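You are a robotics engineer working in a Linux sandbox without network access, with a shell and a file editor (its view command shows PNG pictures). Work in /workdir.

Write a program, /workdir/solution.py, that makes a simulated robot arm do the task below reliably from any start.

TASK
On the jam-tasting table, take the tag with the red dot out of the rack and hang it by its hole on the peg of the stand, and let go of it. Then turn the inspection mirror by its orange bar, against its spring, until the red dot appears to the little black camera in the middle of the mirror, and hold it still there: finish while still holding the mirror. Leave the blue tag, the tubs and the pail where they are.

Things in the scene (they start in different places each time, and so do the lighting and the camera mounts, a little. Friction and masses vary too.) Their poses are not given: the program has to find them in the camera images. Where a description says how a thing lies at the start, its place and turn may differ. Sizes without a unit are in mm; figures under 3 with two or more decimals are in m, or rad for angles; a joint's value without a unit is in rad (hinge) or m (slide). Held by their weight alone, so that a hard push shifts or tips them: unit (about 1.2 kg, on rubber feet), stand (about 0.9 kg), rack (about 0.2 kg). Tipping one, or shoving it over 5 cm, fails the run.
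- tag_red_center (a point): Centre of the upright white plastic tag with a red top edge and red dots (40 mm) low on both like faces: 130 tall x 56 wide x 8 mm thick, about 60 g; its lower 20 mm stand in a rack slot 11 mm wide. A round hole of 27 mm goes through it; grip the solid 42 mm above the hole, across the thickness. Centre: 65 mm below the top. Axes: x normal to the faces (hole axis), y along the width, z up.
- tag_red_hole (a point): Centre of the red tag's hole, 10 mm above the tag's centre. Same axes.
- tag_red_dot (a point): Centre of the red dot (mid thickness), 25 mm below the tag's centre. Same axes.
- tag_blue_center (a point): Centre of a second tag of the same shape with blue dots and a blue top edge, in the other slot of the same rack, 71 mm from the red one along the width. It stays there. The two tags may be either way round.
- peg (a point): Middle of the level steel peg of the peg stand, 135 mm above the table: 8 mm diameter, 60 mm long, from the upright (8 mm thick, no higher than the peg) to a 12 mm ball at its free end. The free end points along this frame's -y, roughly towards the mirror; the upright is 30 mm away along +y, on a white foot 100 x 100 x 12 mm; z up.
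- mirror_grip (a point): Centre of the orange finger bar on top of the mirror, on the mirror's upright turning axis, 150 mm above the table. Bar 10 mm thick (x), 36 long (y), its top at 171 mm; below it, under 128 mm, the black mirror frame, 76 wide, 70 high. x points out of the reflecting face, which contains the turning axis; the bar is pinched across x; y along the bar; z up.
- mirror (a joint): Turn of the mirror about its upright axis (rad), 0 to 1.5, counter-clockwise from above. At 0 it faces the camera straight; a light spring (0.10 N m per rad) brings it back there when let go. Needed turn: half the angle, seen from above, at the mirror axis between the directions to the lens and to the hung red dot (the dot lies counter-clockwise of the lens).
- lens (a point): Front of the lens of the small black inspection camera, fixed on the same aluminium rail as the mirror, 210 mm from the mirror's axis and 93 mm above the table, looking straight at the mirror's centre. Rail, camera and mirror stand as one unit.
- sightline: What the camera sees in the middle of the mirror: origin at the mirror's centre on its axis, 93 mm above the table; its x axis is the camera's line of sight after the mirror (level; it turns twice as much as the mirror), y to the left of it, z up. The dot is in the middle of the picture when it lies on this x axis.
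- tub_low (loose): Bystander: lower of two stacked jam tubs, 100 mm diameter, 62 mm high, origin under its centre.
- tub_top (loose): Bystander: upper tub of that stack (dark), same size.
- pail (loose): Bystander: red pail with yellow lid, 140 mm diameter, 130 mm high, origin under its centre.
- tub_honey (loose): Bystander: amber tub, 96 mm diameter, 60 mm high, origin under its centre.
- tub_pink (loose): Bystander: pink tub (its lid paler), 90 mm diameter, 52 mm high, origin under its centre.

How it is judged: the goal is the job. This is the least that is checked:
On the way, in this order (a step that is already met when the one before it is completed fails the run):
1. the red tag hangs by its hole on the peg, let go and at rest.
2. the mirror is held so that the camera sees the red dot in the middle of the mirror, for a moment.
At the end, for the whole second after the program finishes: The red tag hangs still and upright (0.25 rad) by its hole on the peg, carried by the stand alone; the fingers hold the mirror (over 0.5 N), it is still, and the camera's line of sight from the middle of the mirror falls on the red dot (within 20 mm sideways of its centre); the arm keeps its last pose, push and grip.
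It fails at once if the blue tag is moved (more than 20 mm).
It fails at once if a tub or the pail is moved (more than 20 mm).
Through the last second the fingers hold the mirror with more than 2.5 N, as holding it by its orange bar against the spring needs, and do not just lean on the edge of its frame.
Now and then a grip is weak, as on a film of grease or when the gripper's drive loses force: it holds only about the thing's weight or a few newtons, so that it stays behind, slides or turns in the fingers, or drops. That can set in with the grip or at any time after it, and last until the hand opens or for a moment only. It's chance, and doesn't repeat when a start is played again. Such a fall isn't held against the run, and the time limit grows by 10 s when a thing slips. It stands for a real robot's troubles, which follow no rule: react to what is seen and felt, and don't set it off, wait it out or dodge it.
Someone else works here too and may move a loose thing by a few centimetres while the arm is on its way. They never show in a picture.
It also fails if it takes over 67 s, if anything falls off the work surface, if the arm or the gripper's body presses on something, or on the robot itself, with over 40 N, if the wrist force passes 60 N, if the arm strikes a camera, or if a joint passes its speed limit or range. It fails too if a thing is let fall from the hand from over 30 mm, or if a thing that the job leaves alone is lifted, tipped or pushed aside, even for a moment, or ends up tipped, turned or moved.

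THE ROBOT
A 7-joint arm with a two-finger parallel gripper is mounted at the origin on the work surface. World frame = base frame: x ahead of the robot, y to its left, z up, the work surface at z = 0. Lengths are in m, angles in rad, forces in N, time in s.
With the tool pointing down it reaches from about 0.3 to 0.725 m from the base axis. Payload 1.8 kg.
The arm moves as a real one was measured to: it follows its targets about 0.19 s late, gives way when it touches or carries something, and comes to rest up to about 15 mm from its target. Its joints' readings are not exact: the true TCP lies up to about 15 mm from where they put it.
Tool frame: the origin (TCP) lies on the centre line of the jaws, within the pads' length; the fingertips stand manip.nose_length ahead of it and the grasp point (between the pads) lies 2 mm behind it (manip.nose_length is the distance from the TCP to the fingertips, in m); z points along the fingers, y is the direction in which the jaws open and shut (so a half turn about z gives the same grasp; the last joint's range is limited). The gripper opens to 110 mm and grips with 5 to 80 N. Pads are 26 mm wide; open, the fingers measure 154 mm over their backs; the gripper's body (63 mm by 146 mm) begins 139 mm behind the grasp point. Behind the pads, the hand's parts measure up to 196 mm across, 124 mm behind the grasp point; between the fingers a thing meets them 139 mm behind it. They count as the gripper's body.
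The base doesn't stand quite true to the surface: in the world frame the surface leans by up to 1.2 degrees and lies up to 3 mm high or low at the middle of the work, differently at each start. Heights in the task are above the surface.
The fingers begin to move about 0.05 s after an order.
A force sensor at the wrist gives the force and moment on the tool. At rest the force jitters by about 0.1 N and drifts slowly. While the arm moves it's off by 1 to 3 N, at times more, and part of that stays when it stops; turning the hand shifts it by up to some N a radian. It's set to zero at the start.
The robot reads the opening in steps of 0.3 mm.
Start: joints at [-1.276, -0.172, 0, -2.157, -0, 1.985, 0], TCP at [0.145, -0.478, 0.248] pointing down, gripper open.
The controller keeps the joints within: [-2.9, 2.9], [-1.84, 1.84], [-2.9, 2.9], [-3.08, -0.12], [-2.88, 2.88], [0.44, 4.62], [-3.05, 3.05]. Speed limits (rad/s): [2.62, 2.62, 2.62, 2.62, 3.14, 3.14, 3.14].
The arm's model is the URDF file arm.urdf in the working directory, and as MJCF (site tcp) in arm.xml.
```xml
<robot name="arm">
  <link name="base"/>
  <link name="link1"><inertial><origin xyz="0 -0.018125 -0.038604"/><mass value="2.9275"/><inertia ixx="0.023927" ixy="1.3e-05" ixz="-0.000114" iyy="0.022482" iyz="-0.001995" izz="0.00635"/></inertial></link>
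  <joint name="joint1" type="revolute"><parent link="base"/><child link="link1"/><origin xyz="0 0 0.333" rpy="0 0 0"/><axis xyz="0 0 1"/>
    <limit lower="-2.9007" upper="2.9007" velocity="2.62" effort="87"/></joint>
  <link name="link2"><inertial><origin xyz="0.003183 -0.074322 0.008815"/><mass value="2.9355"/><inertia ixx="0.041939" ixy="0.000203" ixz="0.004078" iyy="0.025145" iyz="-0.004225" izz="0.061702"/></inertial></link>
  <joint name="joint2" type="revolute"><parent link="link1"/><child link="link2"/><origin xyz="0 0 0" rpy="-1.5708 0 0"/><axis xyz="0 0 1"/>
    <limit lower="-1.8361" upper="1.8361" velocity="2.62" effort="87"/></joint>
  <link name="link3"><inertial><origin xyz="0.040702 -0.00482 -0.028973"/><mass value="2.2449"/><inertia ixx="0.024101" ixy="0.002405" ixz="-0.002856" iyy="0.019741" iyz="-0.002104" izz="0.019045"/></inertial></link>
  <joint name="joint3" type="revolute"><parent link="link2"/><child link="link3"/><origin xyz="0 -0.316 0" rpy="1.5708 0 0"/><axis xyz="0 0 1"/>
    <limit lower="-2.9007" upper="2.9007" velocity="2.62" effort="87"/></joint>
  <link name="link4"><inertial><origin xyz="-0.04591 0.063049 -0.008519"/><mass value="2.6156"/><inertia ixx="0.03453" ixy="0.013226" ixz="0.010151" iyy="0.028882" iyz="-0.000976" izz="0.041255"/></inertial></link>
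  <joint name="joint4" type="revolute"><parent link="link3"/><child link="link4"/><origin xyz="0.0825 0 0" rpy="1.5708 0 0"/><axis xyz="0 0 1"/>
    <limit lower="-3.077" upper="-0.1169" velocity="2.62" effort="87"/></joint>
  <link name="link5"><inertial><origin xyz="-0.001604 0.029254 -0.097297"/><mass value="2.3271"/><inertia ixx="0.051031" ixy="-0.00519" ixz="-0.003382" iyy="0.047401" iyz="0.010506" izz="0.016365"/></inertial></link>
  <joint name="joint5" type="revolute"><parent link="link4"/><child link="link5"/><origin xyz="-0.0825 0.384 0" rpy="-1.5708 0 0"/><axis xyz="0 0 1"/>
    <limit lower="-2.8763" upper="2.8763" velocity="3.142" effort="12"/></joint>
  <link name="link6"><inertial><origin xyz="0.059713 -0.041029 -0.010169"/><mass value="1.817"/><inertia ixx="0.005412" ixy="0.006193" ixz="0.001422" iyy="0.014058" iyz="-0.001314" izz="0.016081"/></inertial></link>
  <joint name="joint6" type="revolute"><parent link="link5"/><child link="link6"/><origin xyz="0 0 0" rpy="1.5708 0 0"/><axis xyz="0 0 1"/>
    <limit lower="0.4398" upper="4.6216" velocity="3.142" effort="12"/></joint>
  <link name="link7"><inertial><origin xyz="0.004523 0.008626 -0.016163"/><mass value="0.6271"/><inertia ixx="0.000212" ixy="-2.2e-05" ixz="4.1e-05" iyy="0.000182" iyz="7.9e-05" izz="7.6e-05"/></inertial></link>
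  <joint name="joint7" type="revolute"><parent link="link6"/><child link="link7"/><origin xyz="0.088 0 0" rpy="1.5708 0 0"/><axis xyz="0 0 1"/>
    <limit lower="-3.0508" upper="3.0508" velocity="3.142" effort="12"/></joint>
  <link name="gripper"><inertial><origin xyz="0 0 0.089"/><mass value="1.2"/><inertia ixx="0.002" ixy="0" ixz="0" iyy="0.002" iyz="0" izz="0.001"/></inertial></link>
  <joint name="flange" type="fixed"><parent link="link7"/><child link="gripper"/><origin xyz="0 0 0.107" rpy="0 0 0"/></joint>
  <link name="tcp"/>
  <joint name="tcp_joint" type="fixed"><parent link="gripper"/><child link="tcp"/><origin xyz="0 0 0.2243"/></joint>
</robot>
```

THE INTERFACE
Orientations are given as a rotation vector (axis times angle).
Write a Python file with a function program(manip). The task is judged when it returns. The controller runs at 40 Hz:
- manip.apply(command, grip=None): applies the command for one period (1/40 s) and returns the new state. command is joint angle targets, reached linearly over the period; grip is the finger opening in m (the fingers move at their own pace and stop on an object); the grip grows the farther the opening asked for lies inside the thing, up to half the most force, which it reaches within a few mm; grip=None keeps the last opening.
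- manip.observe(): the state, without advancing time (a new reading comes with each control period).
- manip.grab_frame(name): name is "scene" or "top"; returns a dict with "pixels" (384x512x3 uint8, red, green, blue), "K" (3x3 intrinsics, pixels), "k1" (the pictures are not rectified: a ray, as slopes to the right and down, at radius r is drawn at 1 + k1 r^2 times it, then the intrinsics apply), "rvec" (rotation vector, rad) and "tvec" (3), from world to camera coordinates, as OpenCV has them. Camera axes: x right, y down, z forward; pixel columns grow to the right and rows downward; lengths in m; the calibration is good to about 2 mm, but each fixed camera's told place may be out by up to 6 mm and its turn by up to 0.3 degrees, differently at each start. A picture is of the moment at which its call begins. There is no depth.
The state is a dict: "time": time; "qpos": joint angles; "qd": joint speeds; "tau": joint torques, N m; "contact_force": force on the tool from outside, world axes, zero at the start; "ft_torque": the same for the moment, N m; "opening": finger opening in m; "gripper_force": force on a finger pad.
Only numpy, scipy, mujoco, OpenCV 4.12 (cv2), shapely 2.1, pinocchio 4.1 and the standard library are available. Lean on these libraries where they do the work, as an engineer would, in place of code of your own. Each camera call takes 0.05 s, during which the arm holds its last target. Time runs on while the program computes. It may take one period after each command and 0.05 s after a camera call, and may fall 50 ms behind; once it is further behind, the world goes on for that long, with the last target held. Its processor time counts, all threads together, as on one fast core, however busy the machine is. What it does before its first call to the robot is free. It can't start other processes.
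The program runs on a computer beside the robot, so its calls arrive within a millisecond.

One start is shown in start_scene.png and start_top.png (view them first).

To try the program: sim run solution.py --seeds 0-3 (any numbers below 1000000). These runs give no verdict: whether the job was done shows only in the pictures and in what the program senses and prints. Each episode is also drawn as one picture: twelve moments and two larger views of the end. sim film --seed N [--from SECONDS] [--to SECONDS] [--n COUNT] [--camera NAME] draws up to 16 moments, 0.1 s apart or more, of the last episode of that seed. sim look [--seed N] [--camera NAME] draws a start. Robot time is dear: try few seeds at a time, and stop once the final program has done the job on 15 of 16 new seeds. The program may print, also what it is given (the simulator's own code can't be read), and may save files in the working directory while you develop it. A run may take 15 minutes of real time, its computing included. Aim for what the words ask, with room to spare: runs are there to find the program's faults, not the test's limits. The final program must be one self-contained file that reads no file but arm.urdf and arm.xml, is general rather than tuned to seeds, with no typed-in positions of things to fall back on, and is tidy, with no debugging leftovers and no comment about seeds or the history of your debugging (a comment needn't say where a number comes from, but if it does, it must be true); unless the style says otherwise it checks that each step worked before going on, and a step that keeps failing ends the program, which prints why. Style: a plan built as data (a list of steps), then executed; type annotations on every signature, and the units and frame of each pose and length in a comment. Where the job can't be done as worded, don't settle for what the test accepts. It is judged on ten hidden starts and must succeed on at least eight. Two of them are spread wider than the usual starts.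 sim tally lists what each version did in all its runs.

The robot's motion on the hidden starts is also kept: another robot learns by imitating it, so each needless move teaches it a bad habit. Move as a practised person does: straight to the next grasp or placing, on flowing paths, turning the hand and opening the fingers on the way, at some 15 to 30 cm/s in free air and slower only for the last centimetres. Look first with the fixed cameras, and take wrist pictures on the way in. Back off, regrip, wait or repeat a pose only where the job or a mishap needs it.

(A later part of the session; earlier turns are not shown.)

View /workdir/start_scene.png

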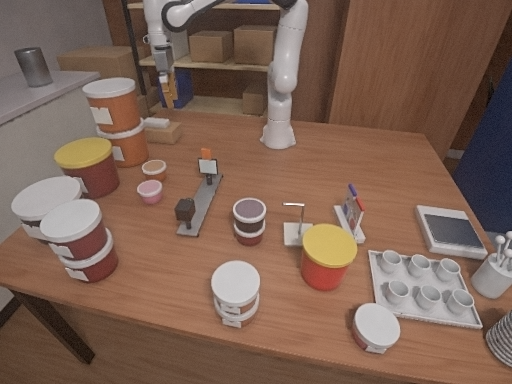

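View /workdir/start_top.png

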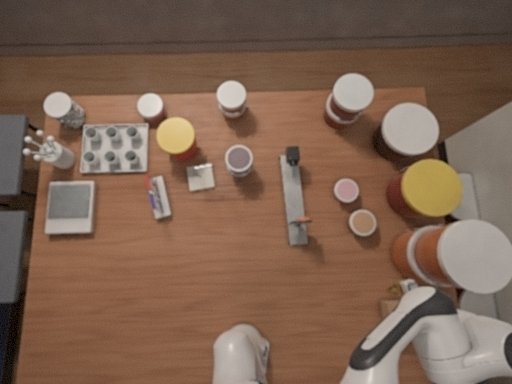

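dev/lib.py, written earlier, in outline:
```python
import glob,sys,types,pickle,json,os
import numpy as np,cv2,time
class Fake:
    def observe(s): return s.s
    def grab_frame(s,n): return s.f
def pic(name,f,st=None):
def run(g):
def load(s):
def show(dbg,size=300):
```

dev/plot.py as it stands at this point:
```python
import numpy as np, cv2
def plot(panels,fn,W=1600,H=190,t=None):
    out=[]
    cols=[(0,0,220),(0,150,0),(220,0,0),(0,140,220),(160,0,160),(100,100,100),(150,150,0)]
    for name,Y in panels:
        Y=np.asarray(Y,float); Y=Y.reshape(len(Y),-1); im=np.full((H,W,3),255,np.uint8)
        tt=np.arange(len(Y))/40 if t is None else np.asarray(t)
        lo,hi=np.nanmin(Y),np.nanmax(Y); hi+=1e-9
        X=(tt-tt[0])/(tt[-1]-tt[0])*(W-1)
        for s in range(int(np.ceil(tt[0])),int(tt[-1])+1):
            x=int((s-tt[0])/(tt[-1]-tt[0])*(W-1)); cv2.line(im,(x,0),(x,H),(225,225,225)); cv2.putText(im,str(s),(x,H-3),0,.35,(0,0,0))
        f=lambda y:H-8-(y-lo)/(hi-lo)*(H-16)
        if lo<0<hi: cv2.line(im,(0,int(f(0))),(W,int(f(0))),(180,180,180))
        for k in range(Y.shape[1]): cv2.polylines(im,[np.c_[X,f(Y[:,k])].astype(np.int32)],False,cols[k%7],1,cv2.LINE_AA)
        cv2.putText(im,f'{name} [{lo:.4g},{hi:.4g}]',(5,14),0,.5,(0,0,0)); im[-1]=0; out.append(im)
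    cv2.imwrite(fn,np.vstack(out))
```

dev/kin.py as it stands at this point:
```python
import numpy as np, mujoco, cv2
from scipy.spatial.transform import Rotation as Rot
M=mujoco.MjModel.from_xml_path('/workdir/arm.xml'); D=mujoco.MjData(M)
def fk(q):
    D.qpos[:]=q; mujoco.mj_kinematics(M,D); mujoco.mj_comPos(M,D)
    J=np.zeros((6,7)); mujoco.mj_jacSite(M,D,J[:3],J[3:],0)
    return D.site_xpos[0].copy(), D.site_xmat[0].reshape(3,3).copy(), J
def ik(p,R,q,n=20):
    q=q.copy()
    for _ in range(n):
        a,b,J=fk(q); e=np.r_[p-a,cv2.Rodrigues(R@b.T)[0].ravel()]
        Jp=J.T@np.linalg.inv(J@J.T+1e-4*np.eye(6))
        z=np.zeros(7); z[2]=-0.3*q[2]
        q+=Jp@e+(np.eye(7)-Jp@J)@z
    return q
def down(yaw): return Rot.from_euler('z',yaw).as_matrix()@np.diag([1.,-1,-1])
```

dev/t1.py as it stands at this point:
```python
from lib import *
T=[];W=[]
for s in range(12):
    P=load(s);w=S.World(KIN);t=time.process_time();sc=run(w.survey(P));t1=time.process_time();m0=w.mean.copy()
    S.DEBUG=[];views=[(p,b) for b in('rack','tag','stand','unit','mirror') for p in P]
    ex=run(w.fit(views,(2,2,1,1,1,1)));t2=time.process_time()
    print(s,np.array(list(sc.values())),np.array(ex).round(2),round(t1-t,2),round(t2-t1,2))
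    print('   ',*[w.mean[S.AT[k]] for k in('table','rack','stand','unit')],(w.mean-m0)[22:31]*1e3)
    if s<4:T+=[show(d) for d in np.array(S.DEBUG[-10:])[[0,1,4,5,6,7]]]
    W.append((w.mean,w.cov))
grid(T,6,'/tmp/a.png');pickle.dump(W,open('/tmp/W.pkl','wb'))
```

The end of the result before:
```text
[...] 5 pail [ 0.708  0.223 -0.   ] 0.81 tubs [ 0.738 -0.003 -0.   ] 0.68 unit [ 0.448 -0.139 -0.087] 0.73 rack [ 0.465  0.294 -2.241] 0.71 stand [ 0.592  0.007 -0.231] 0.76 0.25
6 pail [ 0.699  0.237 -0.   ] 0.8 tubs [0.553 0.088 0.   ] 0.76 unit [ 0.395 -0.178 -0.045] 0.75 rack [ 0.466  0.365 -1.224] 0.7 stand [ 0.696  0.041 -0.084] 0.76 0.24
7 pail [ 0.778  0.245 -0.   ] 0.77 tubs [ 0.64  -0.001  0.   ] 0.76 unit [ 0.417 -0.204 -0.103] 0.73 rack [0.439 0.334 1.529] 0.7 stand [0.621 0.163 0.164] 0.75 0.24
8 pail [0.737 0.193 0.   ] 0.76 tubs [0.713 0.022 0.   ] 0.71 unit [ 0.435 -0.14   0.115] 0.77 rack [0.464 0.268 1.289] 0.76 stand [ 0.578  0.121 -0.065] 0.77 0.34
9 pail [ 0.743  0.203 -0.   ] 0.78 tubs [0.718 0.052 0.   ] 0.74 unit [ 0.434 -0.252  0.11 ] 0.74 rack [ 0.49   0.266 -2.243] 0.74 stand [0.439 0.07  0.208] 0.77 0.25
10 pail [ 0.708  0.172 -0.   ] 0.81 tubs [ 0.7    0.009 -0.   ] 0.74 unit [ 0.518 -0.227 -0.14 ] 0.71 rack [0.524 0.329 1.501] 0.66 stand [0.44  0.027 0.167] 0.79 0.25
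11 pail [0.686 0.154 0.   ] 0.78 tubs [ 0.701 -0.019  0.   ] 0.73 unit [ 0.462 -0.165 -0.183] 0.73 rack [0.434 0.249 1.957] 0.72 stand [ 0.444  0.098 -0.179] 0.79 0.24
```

```bash
cd /workdir; cat > dev/src/f_job.py <<'E'


# --------------------------------------------------------------------------- the job

FREE_SPEED, NEAR_SPEED, FINE_SPEED = 0.28, 0.16, 0.07  # m/s
SLICE = 0.012  # s of picture work started in each control period
TRAVEL_HEIGHT = 0.225  # m above the table: the fingertips clear the mirror's bar
CLEAR_HEIGHT = 0.163  # m above the table: a carried tag clears everything in its way
READY_OPENING = 0.04  # m
TAG_GRIP = np.array([0.0, 0.0, 0.05])  # m, tag frame: where the TCP holds it
HOLE = np.array([0.0, 0.0, 0.01])  # m, tag frame
DOT = np.array([0.0, 0.0, -0.025])  # m, tag frame
BAR_GRIP = np.array([0.0, 0.0, 0.154])  # m, unit frame: where the TCP holds the bar
PEG_HEIGHT = 0.135  # m, stand frame
BEFORE_PEG, ON_PEG = -0.084, -0.034  # m along the stand's y: the tag's middle plane
HANG_DROP = 0.0095  # m from the peg's axis down to the centre of a hanging tag's hole
ALL_ROUND = np.arange(-np.pi, np.pi, 0.1)  # rad


class Trouble(Exception):
    """A step didn't work; `resume` names the step to go on from, if not the same one."""

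    def __init__(self, why: str, resume: str | None = None) -> None:
        super().__init__(why)
        self.resume = resume


class Job:
    """The actions and checks that the plan is made of."""

    def __init__(self, manip: Any) -> None:
        self.world = World(Kinematics())
        self.arm = Arm(manip, self.world)
        self.cameras = Cameras(manip)
        self.work: Work | None = None  # picture work running beside the motion
        self.next_work: Callable[[], Work] | None = None
        self.seen_at = -1.0  # s: moment of the newest picture that has been worked through
        self.forces: deque[Array] = deque(maxlen=40)  # N, world axes
        self.hand_seen = False

    # ---- time

    def tick(self) -> None:
        """One control period, with a slice of the picture work."""
        self.arm.step()
        self.forces.append(np.array(self.arm.state["contact_force"]))
        if self.work is None and self.next_work is not None:
            self.work = self.next_work()
        until = time.thread_time() + SLICE
        while self.work is not None and time.thread_time() < until:
            work, self.work = self.work, None
            if next(work, "done") != "done":
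                self.work = work

    def watch(self, work: Callable[[], Work] | None) -> None:
        """Drop the picture work at hand, and repeat the given one from now on."""
        self.work, self.next_work = None, work

    def finish(self, work: Work) -> Any:
        """Run picture work to its end while the arm goes on; returns its result."""
        self.watch(None)
        while True:
            until = time.thread_time() + SLICE
            try:
                while time.thread_time() < until:
                    next(work)
            except StopIteration as end:
                return end.value
            self.tick()

    def wait(self, done: Callable[[], bool], limit: float) -> bool:
        """Go on until a condition holds, for at most a time (s). Says whether it held."""
        until = self.arm.now + limit
        while not done():
            if self.arm.now >= until:
                return False
            self.tick()
        return True

    def move(self, goal: Callable[[], Array], speed: float, overlap: float = 0.0,
             guard: Callable[[], None] | None = None,
             until: Callable[[], bool] | None = None) -> None:
        """Stroke to an aim (m/s), following its estimate as pictures come in. Returns
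        `overlap` (s) before the end, so that the next stroke blends in, or once the
        condition holds after that."""
        arm = self.arm
        end = arm.now + arm.head_for(goal(), speed) - overlap
        while arm.now < end or (until is not None and not until() and arm.now < end + 1.5):
            self.tick()
            if guard is not None:
                guard()
            change = np.abs(goal() - arm.goal)
            if change[:3].max() > 0.0003 or change[3:].max() > 0.001:
                span = arm.head_for(goal(), NEAR_SPEED)
                if change[:3].max() > 0.008:
                    end = max(end, arm.now + span - overlap / 2)

    def arrived(self, within: float) -> bool:
        """Whether the hand is within a distance (m) of its goal."""
        return bool(np.linalg.norm(self.arm.miss()[:3]) < within)

    def force(self, count: int = 4) -> Array:
        """Wrist force (N, world axes), averaged over the last periods."""
        return np.mean(list(self.forces)[-count:], axis=0)

    # ---- looking

    def snap(self, name: str) -> Picture:
        self.arm.step(hold=2 * PERIOD)
        return self.cameras.take(name)

    def refine(self, picture: Picture, body: str, shrinks: Sequence[int]) -> Work:
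        """Update the world from one view, unless the drawing doesn't fit it."""
        trial = self.world.copy()
        score, = yield from trial.fit([(picture, body)], shrinks)
        if score > POOR_MATCH:
            self.world.adopt(trial)
        return score > POOR_MATCH

    def see_hand(self, scene: Picture) -> Work:
        self.world.loosen("joints", [0.0004] * 7)
        shrinks = (2, 1, 1) if self.hand_seen else (4, 4, 4, 2, 2, 1, 1)
        self.hand_seen |= yield from self.refine(scene, "hand", shrinks)

    def keep_track(self, scene: Picture, body: str) -> Work:
        """Find a thing again if it's no longer where it was."""
        world = self.world
        match = world.match(scene, body)
        yield
        if match is None or match.explained > GOOD_MATCH:
            return
        pictures = [scene, self.snap("top")]
        place = world.mean[AT[body]]
        headings = place[2] + (np.arange(-0.6, 0.61, 0.1) if body in TURNING else np.zeros(1))
        trial, score = yield from world.locate(pictures, body, place, (0.09, 0.09), headings)
        if score > max(match.explained + 0.04, POOR_MATCH):
            parts = [body] + ["tag"] * (world.tag_parent == body) + ["mirror"] * (body == "unit")
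            yield from trial.fit([(p, part) for p in pictures for part in parts], (2, 1, 1, 1))
            world.adopt(trial)

    def look(self, bodies: Sequence[str], wrist: bool = False) -> Work:
        """One round of looking: at things that may have been moved, and at the hand."""
        moment, scene = self.arm.now, self.snap("scene")
        for body in bodies:
            yield from self.keep_track(scene, body)
        yield from self.see_hand(scene)
        if self.world.tag_parent == "hand":
            yield from self.see_held_tag(scene)
        self.seen_at = moment
        if wrist and self.hand_seen:
            yield from self.refine(self.snap("top"), "wrist", (2, 2, 1, 1))

    def see_held_tag(self, scene: Picture) -> Work:
        self.world.loosen("tag", (0.0002, 0.0002, 0.0002, 0.003, 0.001, 0.001))
        yield from self.refine(scene, "tag", (1, 1, 1))

    # ---- aims

    def level(self, aim: Array, height: float) -> Array:
        """The aim moved up or down to a height (m) above the table."""
        table = self.world.pose("table")
        above = carry(inverse(table), aim[:3])[2]
        return aim + np.r_[table[:3, 2] * (height - above), 0, 0, 0]

    def pinch(self, frame: Array, point: Array, near: float) -> Array:
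        """Aim from above at a point (m) of a frame, with the jaws across its x axis and
        the tool's heading nearest to a given one (rad)."""
        side = np.pi / 2 * np.sign(np.cos(heading(frame[:3, 1]) - near))
        return aim_of(frame @ pose(point, (0, 0, side)) @ pose(turn=(np.pi, 0, 0)), near)

    def tag_at_peg(self, along: float, drop: float = 0.0) -> Array:
        """Pose of the upright tag on the peg's line, in the stand frame (m)."""
        return pose(np.array([0, along, PEG_HEIGHT - drop]) - HOLE, (0, 0, self.facing))

    def tag_in_hand(self) -> Array:
        """Pose of the tag in the tool frame."""
        return inverse(self.arm.hand()) @ self.world.pose("tag", self.arm.state["qpos"])

    def hand_for(self, tag: Array) -> Array:
        """Aim that brings the held tag to a pose."""
        return aim_of(tag @ inverse(self.tag_in_hand()), self.arm.goal[3])

    def needed_turn(self) -> float:
        """Turn of the mirror (rad) that shows the camera the dot."""
        dot = carry(inverse(self.world.pose("unit")) @ self.world.pose("tag"), DOT)
        return heading(dot) % (2 * np.pi) / 2

    def bar_aim(self, turn: float) -> Array:
        """Aim that holds the bar with the mirror at a turn (rad)."""
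        unit = self.world.pose("unit")
        return self.pinch(unit @ pose(turn=(0, 0, turn)), BAR_GRIP,
                          heading(unit[:3, 0]) + self.bar_side + turn)

    # ---- gripping

    def close(self, thickness: float, what: str) -> None:
        """Close on a thing of a thickness (m) and check that it's held."""
        arm = self.arm
        arm.yielding, arm.grip = True, 0.0
        self.wait(lambda: arm.state["gripper_force"] > 30, 0.8)
        if abs(arm.state["opening"] - thickness) > 0.004:
            raise Trouble(f"the fingers didn't close on the {what}")

    def release(self) -> None:
        self.arm.grip = READY_OPENING
        self.wait(lambda: self.arm.state["opening"] > READY_OPENING - 0.015, 1.0)
        self.arm.yielding = False

    def still_holding_tag(self) -> None:
        if self.arm.state["opening"] < 0.004:
            raise Trouble("the tag slipped out of the fingers")

    # ---- the steps

    def survey(self) -> None:
        """Find everything, and set off while the estimates are being refined."""
        world = self.world
        pictures = [self.cameras.take(name) for name in ("scene", "top")]
        for picture in pictures:
            world.learn_wood(picture)
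        for body in ("pail", "tubs", "unit", "rack", "stand"):
            headings = ALL_ROUND if body in TURNING else np.zeros(1)
            if body == "stand":
                headings = ALL_ROUND
            trial, score = self.finish(world.locate(pictures, body, WORK_MIDDLE, (0.42, 0.55), headings))
            if score > POOR_MATCH:
                world.adopt(trial)
            elif body in TURNING:
                raise Trouble(f"the {body} isn't in the pictures")
        world.known |= {"tag", "mirror"}
        self.work = world.fit([(p, body) for p in pictures for body in
                               ("rack", "tag", "stand", "unit", "mirror")], (2, 2, 1, 1, 1))

    def take_tag(self) -> None:
        arm, world = self.arm, self.world

        def grasp() -> Array:
            return self.pinch(world.pose("tag"), TAG_GRIP, 0.0)

        arm.grip = READY_OPENING
        self.next_work = lambda: self.look(["rack"], wrist=True)
        self.move(lambda: self.level(grasp(), TRAVEL_HEIGHT), FREE_SPEED, overlap=0.45)
        self.next_work = lambda: self.look(["rack"])
        self.move(grasp, NEAR_SPEED, until=lambda: self.arrived(0.002))
        self.watch(None)
        self.close(0.008, "tag")
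        world.hand_tag_over(arm.state["qpos"], across=0)

    def carry_tag(self) -> None:
        arm, world = self.arm, self.world
        normal = world.pose("stand")[:3, :3].T @ world.pose("tag", arm.state["qpos"])[:3, 0]
        self.facing = np.pi / 2 * np.sign(normal[1])

        def before_peg() -> Array:
            return self.hand_for(world.pose("stand") @ self.tag_at_peg(BEFORE_PEG))

        height = CLEAR_HEIGHT + 0.065 + TAG_GRIP[2]
        start = arm.goal
        self.move(lambda: self.level(start, 0.145), FINE_SPEED * 1.5, overlap=0.25, guard=self.still_holding_tag)
        arm.yielding = False
        self.move(lambda: self.level(start, height), FREE_SPEED, overlap=0.35, guard=self.still_holding_tag)
        self.watch(lambda: self.look(["stand"], wrist=True))
        self.move(lambda: self.level(before_peg(), height), FREE_SPEED, overlap=0.35, guard=self.still_holding_tag)
        self.next_work = lambda: self.look(["stand"])
        self.move(before_peg, NEAR_SPEED, guard=self.still_holding_tag, until=lambda: self.arrived(0.002))

    def thread_tag(self) -> None:
        arm, world = self.arm, self.world
        self.watch(None)
        self.move(lambda: self.hand_for(world.pose("stand") @ self.tag_at_peg(ON_PEG)), FINE_SPEED, overlap=0.2)
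        self.move(lambda: self.hand_for(world.pose("stand") @ self.tag_at_peg(ON_PEG, HANG_DROP - 0.001)), FINE_SPEED / 2, overlap=-0.1)
        self.release()
        world.seat_tag("stand", self.tag_at_peg(ON_PEG, HANG_DROP), (0.004, 0.001, 0.001, 0.03, 0.03, 0.1))

    def take_bar(self) -> None:
        arm, world = self.arm, self.world
        self.bar_side = -np.pi / 2
        start = arm.goal
        self.move(lambda: self.level(start, TRAVEL_HEIGHT + 0.005), NEAR_SPEED, overlap=0.25)

        def look() -> Work:
            yield from self.refine(self.snap("scene"), "tag", (2, 2, 1, 1))
            yield from self.look(["unit"], wrist=True)
        self.watch(look)
        self.move(lambda: self.level(self.bar_aim(0.02), TRAVEL_HEIGHT), FREE_SPEED, overlap=0.3)
        self.next_work = lambda: self.look(["unit"])
        self.move(lambda: self.bar_aim(0.02), NEAR_SPEED, until=lambda: self.arrived(0.002))
        self.watch(None)
        self.close(0.010, "bar")
        world.mirror_held = True

    def turn_mirror(self) -> None:
        self.watch(lambda: self.look([]))
        self.move(lambda: self.bar_aim(self.needed_turn()), NEAR_SPEED, until=lambda: abs(self.arm.miss()[5]) < 0.002)
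        self.wait(lambda: False, 0.5)


TURNING = ("unit", "rack", "stand")


@dataclass(frozen=True)
class Step:
    name: str
    action: Callable[[Job], None]


PLAN = [Step("survey", Job.survey), Step("take", Job.take_tag), Step("carry", Job.carry_tag),
        Step("thread", Job.thread_tag), Step("bar", Job.take_bar), Step("turn", Job.turn_mirror)]


def program(manip: Any) -> None:
    job = Job(manip)
    for step in PLAN:
        print(step.name, round(job.arm.now, 2))
        try:
            step.action(job)
        except Trouble as trouble:
            print(trouble)
            return
E
python - <<'E'
f='/workdir/dev/src/f_job.py';s=open(f).read()
s=s.replace('''            if body == "stand":
                headings = ALL_ROUND
''','''            if body == "stand":
                headings = heading(world.pose("unit")[:3, 1]) - np.pi / 2 + np.arange(-1.0, 1.01, 0.1)
''')
open(f,'w').write(s)
E
cat > dev/rec.py <<'E'


# ---- development recorder
import pickle as _pk
_program = program
_REC = dict(log=[], pics=[], ev=[])
_job = []
_init = Job.__init__
def _i(self, m): _job.append(self); _init(self, m)
Job.__init__ = _i
class _Spy:
    def __init__(s, m): s.m = m; s.nose_length = m.nose_length
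    def observe(s): return s.m.observe()
    def apply(s, c, g=None):
        st = s.m.apply(c, g); j = _job[0]
        _REC['log'].append((np.array(c), g, dict(st), j.arm.aim(st['time']), j.world.mean.copy()))
        return st
    def grab_frame(s, n):
        st = dict(s.m.observe()); f = s.m.grab_frame(n); j = _job[0]
        _REC['pics'].append((n, f, st, {k: v for k, v in vars(j.world.copy()).items() if k != 'kinematics'}))
        return f
_fit = World.fit
def _f(self, views, *a):
    r = yield from _fit(self, views, *a)
    _REC['ev'].append((_job[0].arm.now, [(p.camera, b) for p, b in views], r)); return r
World.fit = _f
def program(manip):
    spy = _Spy(manip)
    try:
        _program(spy)
        _extra(_job[0])
    finally:
        _REC['end'] = {k: v for k, v in vars(_job[0].world).items() if k != 'kinematics'}
        key = int(abs(_REC['pics'][0][1]['tvec'][0]) * 1e7)
        _pk.dump(_REC, open(f'/workdir/dev/runs/{key}.pkl', 'wb')); print('KEY', key)
E
cat > dev/extra_stop.py <<'E'
def _extra(j):
    # turn back through the mirror's stop to compare the stop with the estimated zero
    if not j.world.mirror_held: return
    j.watch(None); _REC['t_stop'] = j.arm.now
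    j.move(lambda: j.bar_aim(0.06), 0.1, overlap=-0.2)
    for a in (-0.06, 0.06):
        j.arm.head_for(j.bar_aim(a), 0.1, turn_speed=0.07); j.wait(lambda: j.arm.time_left < -0.0+1e-6, 4)
E
echo 'def _extra(j): pass' > dev/extra_none.py
cat > dev/go.sh <<'E'
#!/bin/bash
# go.sh seeds extra
cd /workdir; mkdir -p dev/runs
{ cat dev/src/*.py; grep -q '^DIM' dev/src/b_models.py && echo "DIM.update($(cat dev/dim.json)); build()"; cat dev/rec.py dev/extra_${2:-none}.py; } > dev/trial.py
sim run dev/trial.py --seeds $1 | tee /tmp/out.txt
awk '/^seed [0-9]+:/{s=$2;sub(":","",s)} /KEY/{system("mv dev/runs/"$2".pkl dev/runs/s"s".pkl")}' /tmp/out.txt
E
chmod +x dev/go.sh; dev/go.sh 0 stop
cat > dev/view.py <<'E'
from lib import *
from plot import plot
def rec(s): return pickle.load(open(f'/workdir/dev/runs/s{s}.pkl','rb'))
def world(d):
    w=S.World(KIN);vars(w).update(d);return w.copy()
if __name__=='__main__':
    R=rec(sys.argv[1]);L=R['log'];t=np.array([l[2]['time'] for l in L])
    H=[KIN.tcp(l[2]['qpos']+l[4][S.AT['joints']]) for l in L]
    E=np.array([S.difference(S.hand_pose(l[3]),h) for l,h in zip(L,H)])*1e3
    V=[np.linalg.norm(KIN.jacobian(l[2]['qpos'])[:3]@l[2]['qd']) for l in L]
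    g=lambda k:np.array([l[2][k] for l in L])
    plot([('pos',[h[:3,3] for h in H]),('speed',V),('err mm',np.clip(E[:,:3],-10,10)),('err mrad',np.clip(E[:,3:],-30,30)),('F',g('contact_force')),('Tz',g('ft_torque')[:,2]),('open,gripF',np.c_[g('opening').clip(0,.05)*1e3,g('gripper_force')]),('joint off',[l[4][S.AT['joints']]*1e3 for l in L]),('dt',np.diff(t,prepend=t[0]).clip(0,.2))],'/tmp/a.png',t=t,H=160)
    print(*[f"{a:.1f} {v[0][0][0]}:{v[0][1]} {np.round(r,2)};" for a,v,r in R['ev']])
E
python dev/view.py 0
```

View /tmp/a.png

```text
seed 0: ran (23.5 s, 0.1 s of it while the program computed)
  peaks (forces smoothed over 0.04 s; joint_speed as a share of its limit): {'wrist_N': 6.83, 'joint_speed': 0.44}
  printed:
    survey 0.0
    take 0.6
    carry 5.42
    thread 8.65
    bar 10.55
    turn 14.43
    KEY 1462323
seed 0 drawn, picture: /workdir/pics/film_14_0.png
1 run
0.2 s:pail [0.67 0.86]; 0.2 s:tubs [0.65 0.81]; 0.4 s:unit [0.61 0.79]; 0.5 s:rack [0.54 0.75]; 0.6 s:stand [0.78 0.8 ]; 1.0 s:rack [0.7  0.78 0.76 0.63 0.7  0.79 0.82 0.83 0.85 0.92]; 1.1 s:hand [0.55]; 1.2 t:wrist [0.57]; 1.4 s:hand [0.61]; 1.4 t:wrist [0.53]; 1.6 s:hand [0.55]; 1.7 t:wrist [0.61]; 1.9 s:hand [0.58]; 1.9 t:wrist [0.72]; 2.1 s:hand [0.65]; 2.2 t:wrist [0.75]; 2.4 s:hand [0.6]; 2.5 t:wrist [0.74]; 2.6 s:hand [0.6]; 2.7 t:wrist [0.61]; 2.9 s:hand [0.66]; 3.0 t:wrist [0.7]; 3.1 s:hand [0.69]; 3.2 t:wrist [0.66]; 3.4 s:hand [0.64]; 3.5 t:wrist [0.62]; 3.6 s:hand [0.69]; 3.7 t:wrist [0.62]; 3.9 s:hand [0.7]; 4.0 t:wrist [0.58]; 4.1 s:hand [0.68]; 4.2 t:wrist [0.53]; 4.3 s:hand [0.69]; 4.5 s:hand [0.69]; 4.7 s:hand [0.72]; 4.8 s:hand [0.72]; 5.0 s:hand [0.73]; 5.1 s:hand [0.72]; 6.5 s:hand [0.64]; 6.6 s:tag [0.82]; 6.7 t:wrist [0.71]; 6.8 s:hand [0.61]; 6.8 s:tag [0.83]; 7.0 t:wrist [0.58]; 7.1 s:hand [0.64]; 7.1 s:tag [0.78]; 7.2 t:wrist [0.49]; 7.4 s:hand [0.61]; 7.4 s:tag [0.73]; 7.5 t:wrist [0.62]; 7.7 s:hand [0.65]; 7.7 s:tag [0.69]; 7.8 t:wrist [0.66]; 7.9 s:hand [0.62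]; 8.0 s:tag [0.75]; 8.1 s:hand [0.63]; 8.1 s:tag [0.65]; 8.3 s:hand [0.64]; 8.3 s:tag [0.67]; 8.4 s:hand [0.67]; 8.5 s:tag [0.76]; 8.6 s:hand [0.7]; 8.7 s:tag [0.69]; 11.3 s:tag [0.75]; 11.4 s:hand [0.74]; 11.5 t:wrist [0.68]; 11.6 s:tag [0.73]; 11.8 s:hand [0.67]; 11.8 t:wrist [0.64]; 12.0 s:tag [0.74]; 12.1 s:hand [0.67]; 12.2 t:wrist [0.67]; 12.3 s:tag [0.76]; 12.4 s:hand [0.55]; 12.6 t:wrist [0.64]; 12.7 s:tag [0.75]; 12.8 s:hand [0.52]; 12.9 t:wrist [0.79]; 13.0 s:tag [0.75]; 13.1 s:hand [0.6]; 13.2 t:wrist [0.56]; 13.4 s:hand [0.6]; 13.5 s:hand [0.6]; 13.7 s:hand [0.58]; 13.8 s:hand [0.58]; 14.0 s:hand [0.6]; 14.1 s:hand [0.63]; 14.6 s:hand [0.62]; 14.7 s:hand [0.62]; 14.9 s:hand [0.62]; 15.0 s:hand [0.61]; 15.2 s:hand [0.62]; 15.3 s:hand [0.57]; 15.4 s:hand [0.6]; 15.6 s:hand [0.57]; 15.7 s:hand [0.57]; 15.8 s:hand [0.58]; 15.9 s:hand [0.57]; 16.1 s:hand [0.58]; 16.2 s:hand [0.58];
```

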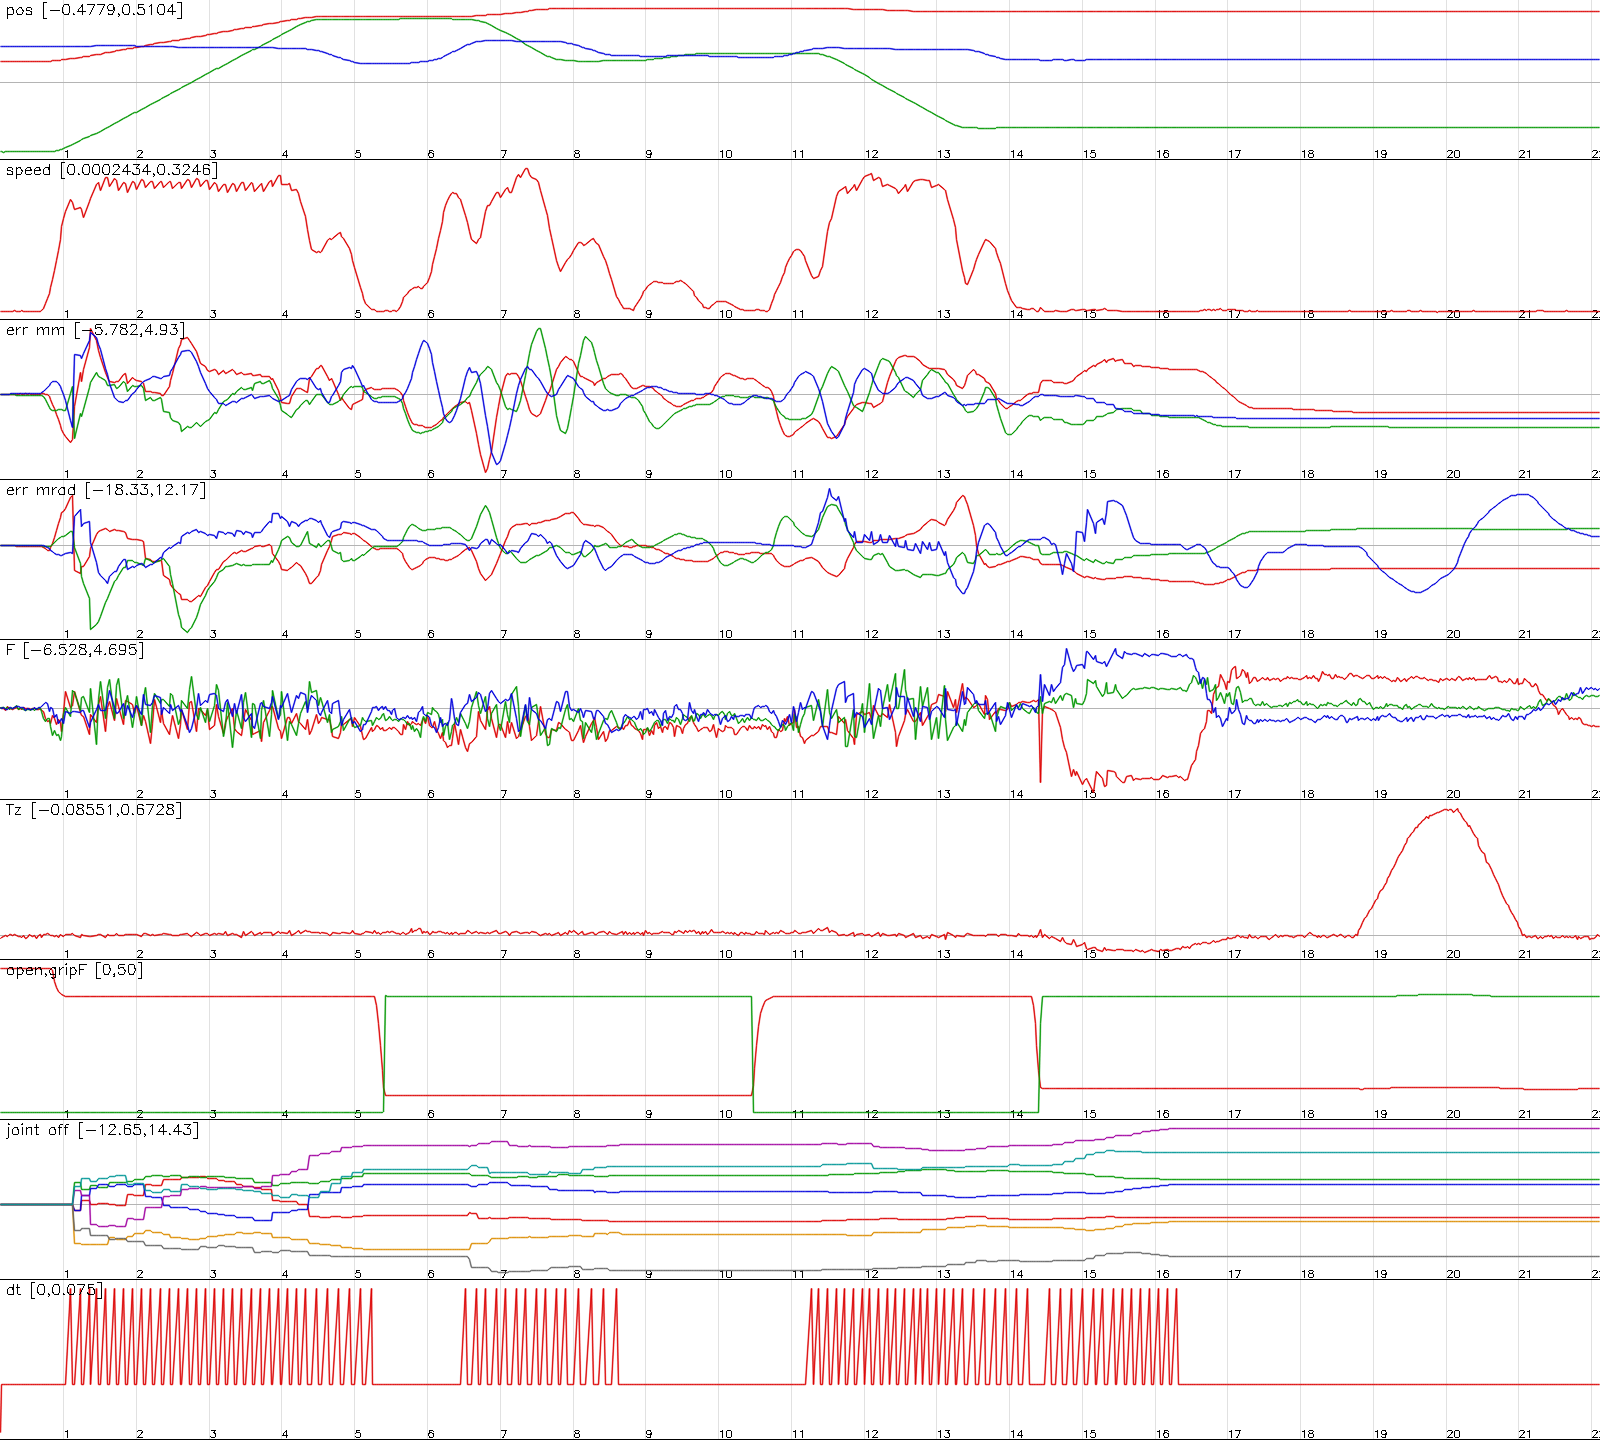

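```bash
cd /workdir; cat > dev/stop.py <<'E'
from view import *
def stop(R,w=None):
    w=w or world(R['end']);w=w.copy();w.mirror_held=True;w.mean[S.AT['mirror']]=0
    L=[l for l in R['log'] if l[2]['time']>R['t_stop']+1.2]
    a=np.array([S.heading((S.inverse(w.pose('unit'))@w.pose('mirror',l[2]['qpos']))[:3,0]) for l in L]);T=np.array([l[2]['ft_torque'][2] for l in L]);k=T.argmax();T0=np.median(T[(a>.015)&(a<.07)]);o=[]
    for sl in(slice(0,k),slice(k,None)):
        m=(T[sl]-T0>.04)&(T[sl]-T0<.3);p=np.polyfit(T[sl][m]-T0,a[sl][m],1);o+=[p[1]*1e3]
    return np.array(o+[-1/p[0]])
if __name__=='__main__':
    for s in sys.argv[1:]:
        R=rec(s);w=world(R['end']);print(s,stop(R),(w.mean[:22]*1e3).round(1))
E
python dev/stop.py 0; sim film --seed 0 --from 4.5 --to 16 --n 16
```

View /workdir/pics/film_14_0.png

```text
0 [-1.354 -7.849 12.347] [ 0.6 -4.4 -2.5  3.   1.4 -2.7 -3.6 -3.5 -1.  -0.1  1.6  2.   2.5 10.6 -1.7 -2.5  4.8  3.8 -3.2 14.4 -9.7  9.8]
picture: /workdir/pics/part_0_0.png
```

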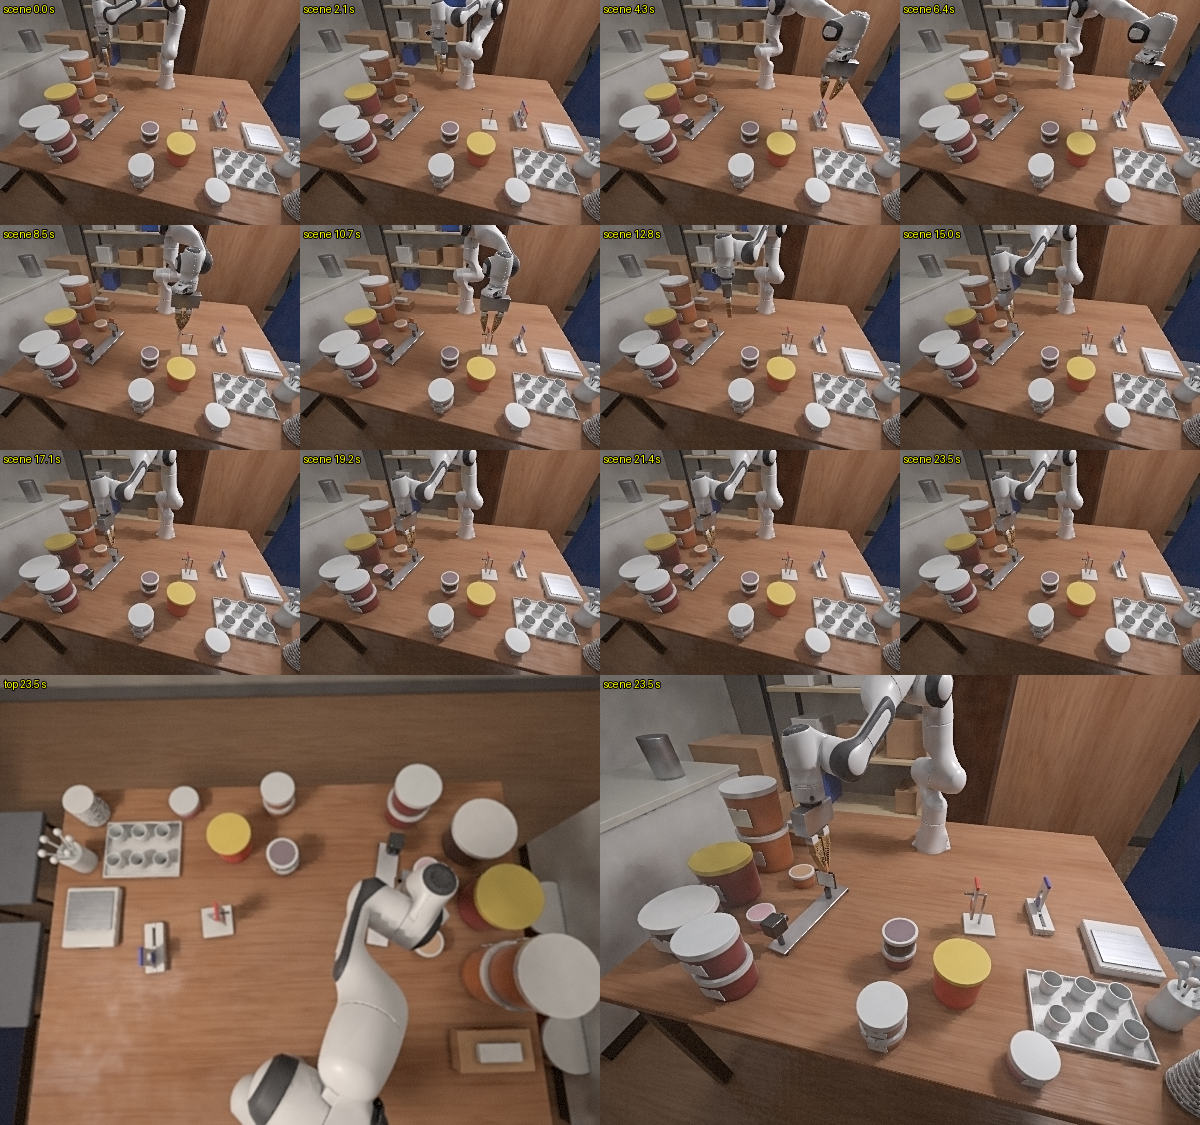

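```bash
cd /workdir; cat > dev/ident2.py <<'E'
from view import *
import mujoco
from scipy.signal import savgol_filter as sg
R=rec(sys.argv[1]);L=[l for l in R['log'] if l[2]['time']<14]
t=np.array([l[2]['time'] for l in L]);C=np.array([l[0] for l in L]);Q,V,T=[np.array([l[2][k] for l in L]) for k in('qpos','qd','tau')]
tt=np.ravel(np.c_[t-.025,t]);CC=np.stack([np.vstack([C[:1],C[:-1]]),C],1).reshape(-1,7)
cmd=lambda x:np.array([np.interp(x,tt,CC[:,j]) for j in range(7)]).T
M,D=KIN.model,KIN.data;G=[];Js=[];Ms=[]
for q,v in zip(Q,V):
    Js.append(KIN.jacobian(q));Ms.append(KIN.inertia(q));D.qvel[:]=v;mujoco.mj_forward(M,D);G.append(D.qfrc_bias.copy())
G=np.array(G)
for dl in(.04,.05,.06,.07,.08,.09):
  for sm in(0,.02,.04):
    A=[];Cd=np.mean([cmd(t-dl+sm*(1+np.log(u))) for u in np.linspace(.025,.975,20)],0)
    for i,J in enumerate(Js):
        e=Cd[i]-Q[i];v=V[i]
        A.append(np.c_[np.diag(e),J[:3].T@J[:3]@e,J[3:].T@J[3:]@e,-np.diag(v),-J[:3].T@J[:3]@v,-J[3:].T@J[3:]@v,np.eye(7)])
    A=np.vstack(A);y=(T-G).ravel();w=np.linalg.lstsq(A,y,rcond=None)[0];print(dl,sm,np.std(y-A@w).round(3),w[:9].round(1),w[9:18].round(1),w[18:25].round(2))
acc=np.gradient(V,t,axis=0);r=T-G-np.einsum('nij,nj->ni',Ms,acc)
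for j in range(7):print(j,[np.median(r[s*V[:,j]>.02,j]).round(2) if (s*V[:,j]>.02).any() else None for s in (1,-1)])
plot([(f'j{j+1}',np.c_[r[:,j],V[:,j],]) for j in range(7)],'/tmp/a.png',t=t)
E
python dev/ident2.py 0
```

View /tmp/a.png

```text
0.04 0 0.479 [ 35.4  47.1  56.   11.8  42.4  34.4  15.8 218.2  -0.2] [  5.9   8.8 -58.8   3.7   9.2   5.5   2.1  19.5  -0.2] [-0.09 -0.39 -0.07  0.31 -0.03  0.01  0.01]
0.04 0.02 0.489 [ 35.1  47.1  57.1  11.4  43.3  34.7  16.3 215.4  -1. ] [  6.    8.8 -57.1   3.6   9.4   5.6   2.2  19.4  -0.4] [-0.08 -0.4  -0.06  0.32 -0.03  0.02  0.  ]
0.04 0.04 0.501 [ 29.4  46.   58.9   9.9  44.1  34.4  16.5 208.5  -1.7] [  5.3   8.7 -57.7   3.3   9.3   5.6   2.3  19.1  -0.5] [-0.05 -0.43 -0.05  0.35 -0.03  0.02 -0.  ]
0.05 0 0.445 [ 41.1  49.9  54.5  13.8  41.1  35.5  15.2 232.    1.6] [  6.3   9.1 -55.3   4.1   9.4   5.5   1.9  19.    0. ] [-0.12 -0.35 -0.08  0.26 -0.04 -0.    0.01]
0.05 0.02 0.446 [ 59.3  51.   56.   14.   41.9  36.2  15.8 232.3   1.2] [  9.2   9.4 -52.2   4.2   9.8   5.7   2.   19.4  -0. ] [-0.16 -0.35 -0.07  0.26 -0.03 -0.    0.01]
0.05 0.04 0.484 [ 42.4  50.5  57.9  12.5  43.6  36.5  16.7 222.5  -0.8] [  6.9   9.3 -54.9   3.9   9.5   5.7   2.1  18.5  -0.3] [-0.1  -0.39 -0.05  0.3  -0.03  0.01  0.  ]
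0.06 0 0.376 [ 73.5  54.2  53.8  16.5  39.8  37.   14.9 252.3   4.3] [ 10.7   9.7 -40.7   4.8  10.5   5.7   1.8  19.5   0.4] [-0.2  -0.3  -0.07  0.19 -0.03 -0.03  0.03]
0.06 0.02 0.407 [ 75.5  54.6  54.9  16.1  40.7  37.5  15.4 248.7   3.1] [ 11.    9.8 -46.2   4.7  10.2   5.7   1.9  19.2   0.2] [-0.2  -0.31 -0.07  0.21 -0.03 -0.02  0.02]
0.06 0.04 0.463 [ 60.4  54.8  56.8  14.8  42.7  38.1  16.5 237.8   0.5] [  9.    9.8 -51.7   4.4   9.7   5.7   2.   18.   -0.1] [-0.16 -0.35 -0.06  0.25 -0.03 -0.    0.01]
0.07 0 0.372 [ 65.8  56.6  53.7  16.9  40.2  38.3  15.2 261.7   4.8] [  9.2   9.9 -25.8   4.8  11.2   5.6   1.8  18.6   0.5] [-0.16 -0.29 -0.07  0.17 -0.03 -0.04  0.03]
0.07 0.02 0.387 [ 87.9  58.1  54.4  17.4  40.   38.8  15.3 263.4   4.2] [ 12.1  10.2 -38.7   4.9  10.6   5.7   1.8  18.7   0.4] [-0.23 -0.29 -0.07  0.17 -0.04 -0.04  0.02]
0.07 0.04 0.435 [ 80.3  58.7  55.6  16.5  41.3  39.3  16.  254.2   2.2] [ 11.   10.2 -47.4   4.7   9.8   5.7   1.8  17.6   0.1] [-0.21 -0.31 -0.07  0.2  -0.04 -0.02  0.02]
0.08 0 0.417 [ 63.8  59.7  55.   16.2  41.5  40.   15.7 266.6   3.5] [  8.6  10.1 -23.3   4.7  11.2   5.6   1.7  17.2   0.4] [-0.14 -0.3  -0.06  0.18 -0.03 -0.04  0.02]
0.08 0.02 0.403 [ 89.5  61.4  54.5  17.4  40.2  40.1  15.5 273.4   4.1] [ 11.7  10.4 -32.1   4.9  10.7   5.6   1.7  17.7   0.4] [-0.22 -0.28 -0.07  0.15 -0.04 -0.05  0.02]
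0.08 0.04 0.423 [ 92.9  62.3  54.6  17.3  40.3  40.4  15.8 269.2   3.2] [ 11.9  10.5 -43.2   4.8   9.8   5.5   1.7  16.9   0.2] [-0.24 -0.28 -0.07  0.16 -0.04 -0.04  0.02]
0.09 0 0.504 [ 64.   63.4  57.6  13.7  43.9  42.   17.  263.3   0.1] [  8.2  10.3 -33.7   4.1  10.4   5.4   1.7  14.7  -0.1] [-0.14 -0.33 -0.05  0.22 -0.03 -0.02  0.  ]
0.09 0.02 0.452 [ 85.1  64.5  55.3  15.7  41.1  41.5  16.1 277.7   2.6] [ 10.6  10.5 -32.    4.5  10.3   5.4   1.6  15.9   0.2] [-0.2  -0.29 -0.06  0.16 -0.04 -0.05  0.02]
0.09 0.04 0.43 [100.5  65.7  53.8  16.9  39.7  41.4  15.8 281.7   3.5] [ 12.1  10.6 -38.9   4.7   9.7   5.4   1.6  15.8   0.2] [-0.26 -0.26 -0.07  0.14 -0.04 -0.05  0.02]
0 [np.float64(0.69), np.float64(-0.89)]
1 [np.float64(0.05), np.float64(-2.14)]
2 [np.float64(0.25), None]
3 [np.float64(1.83), np.float64(0.04)]
4 [np.float64(0.92), np.float64(-0.82)]
5 [np.float64(0.72), np.float64(-0.5)]
6 [np.float64(0.4), np.float64(-0.4)]
```

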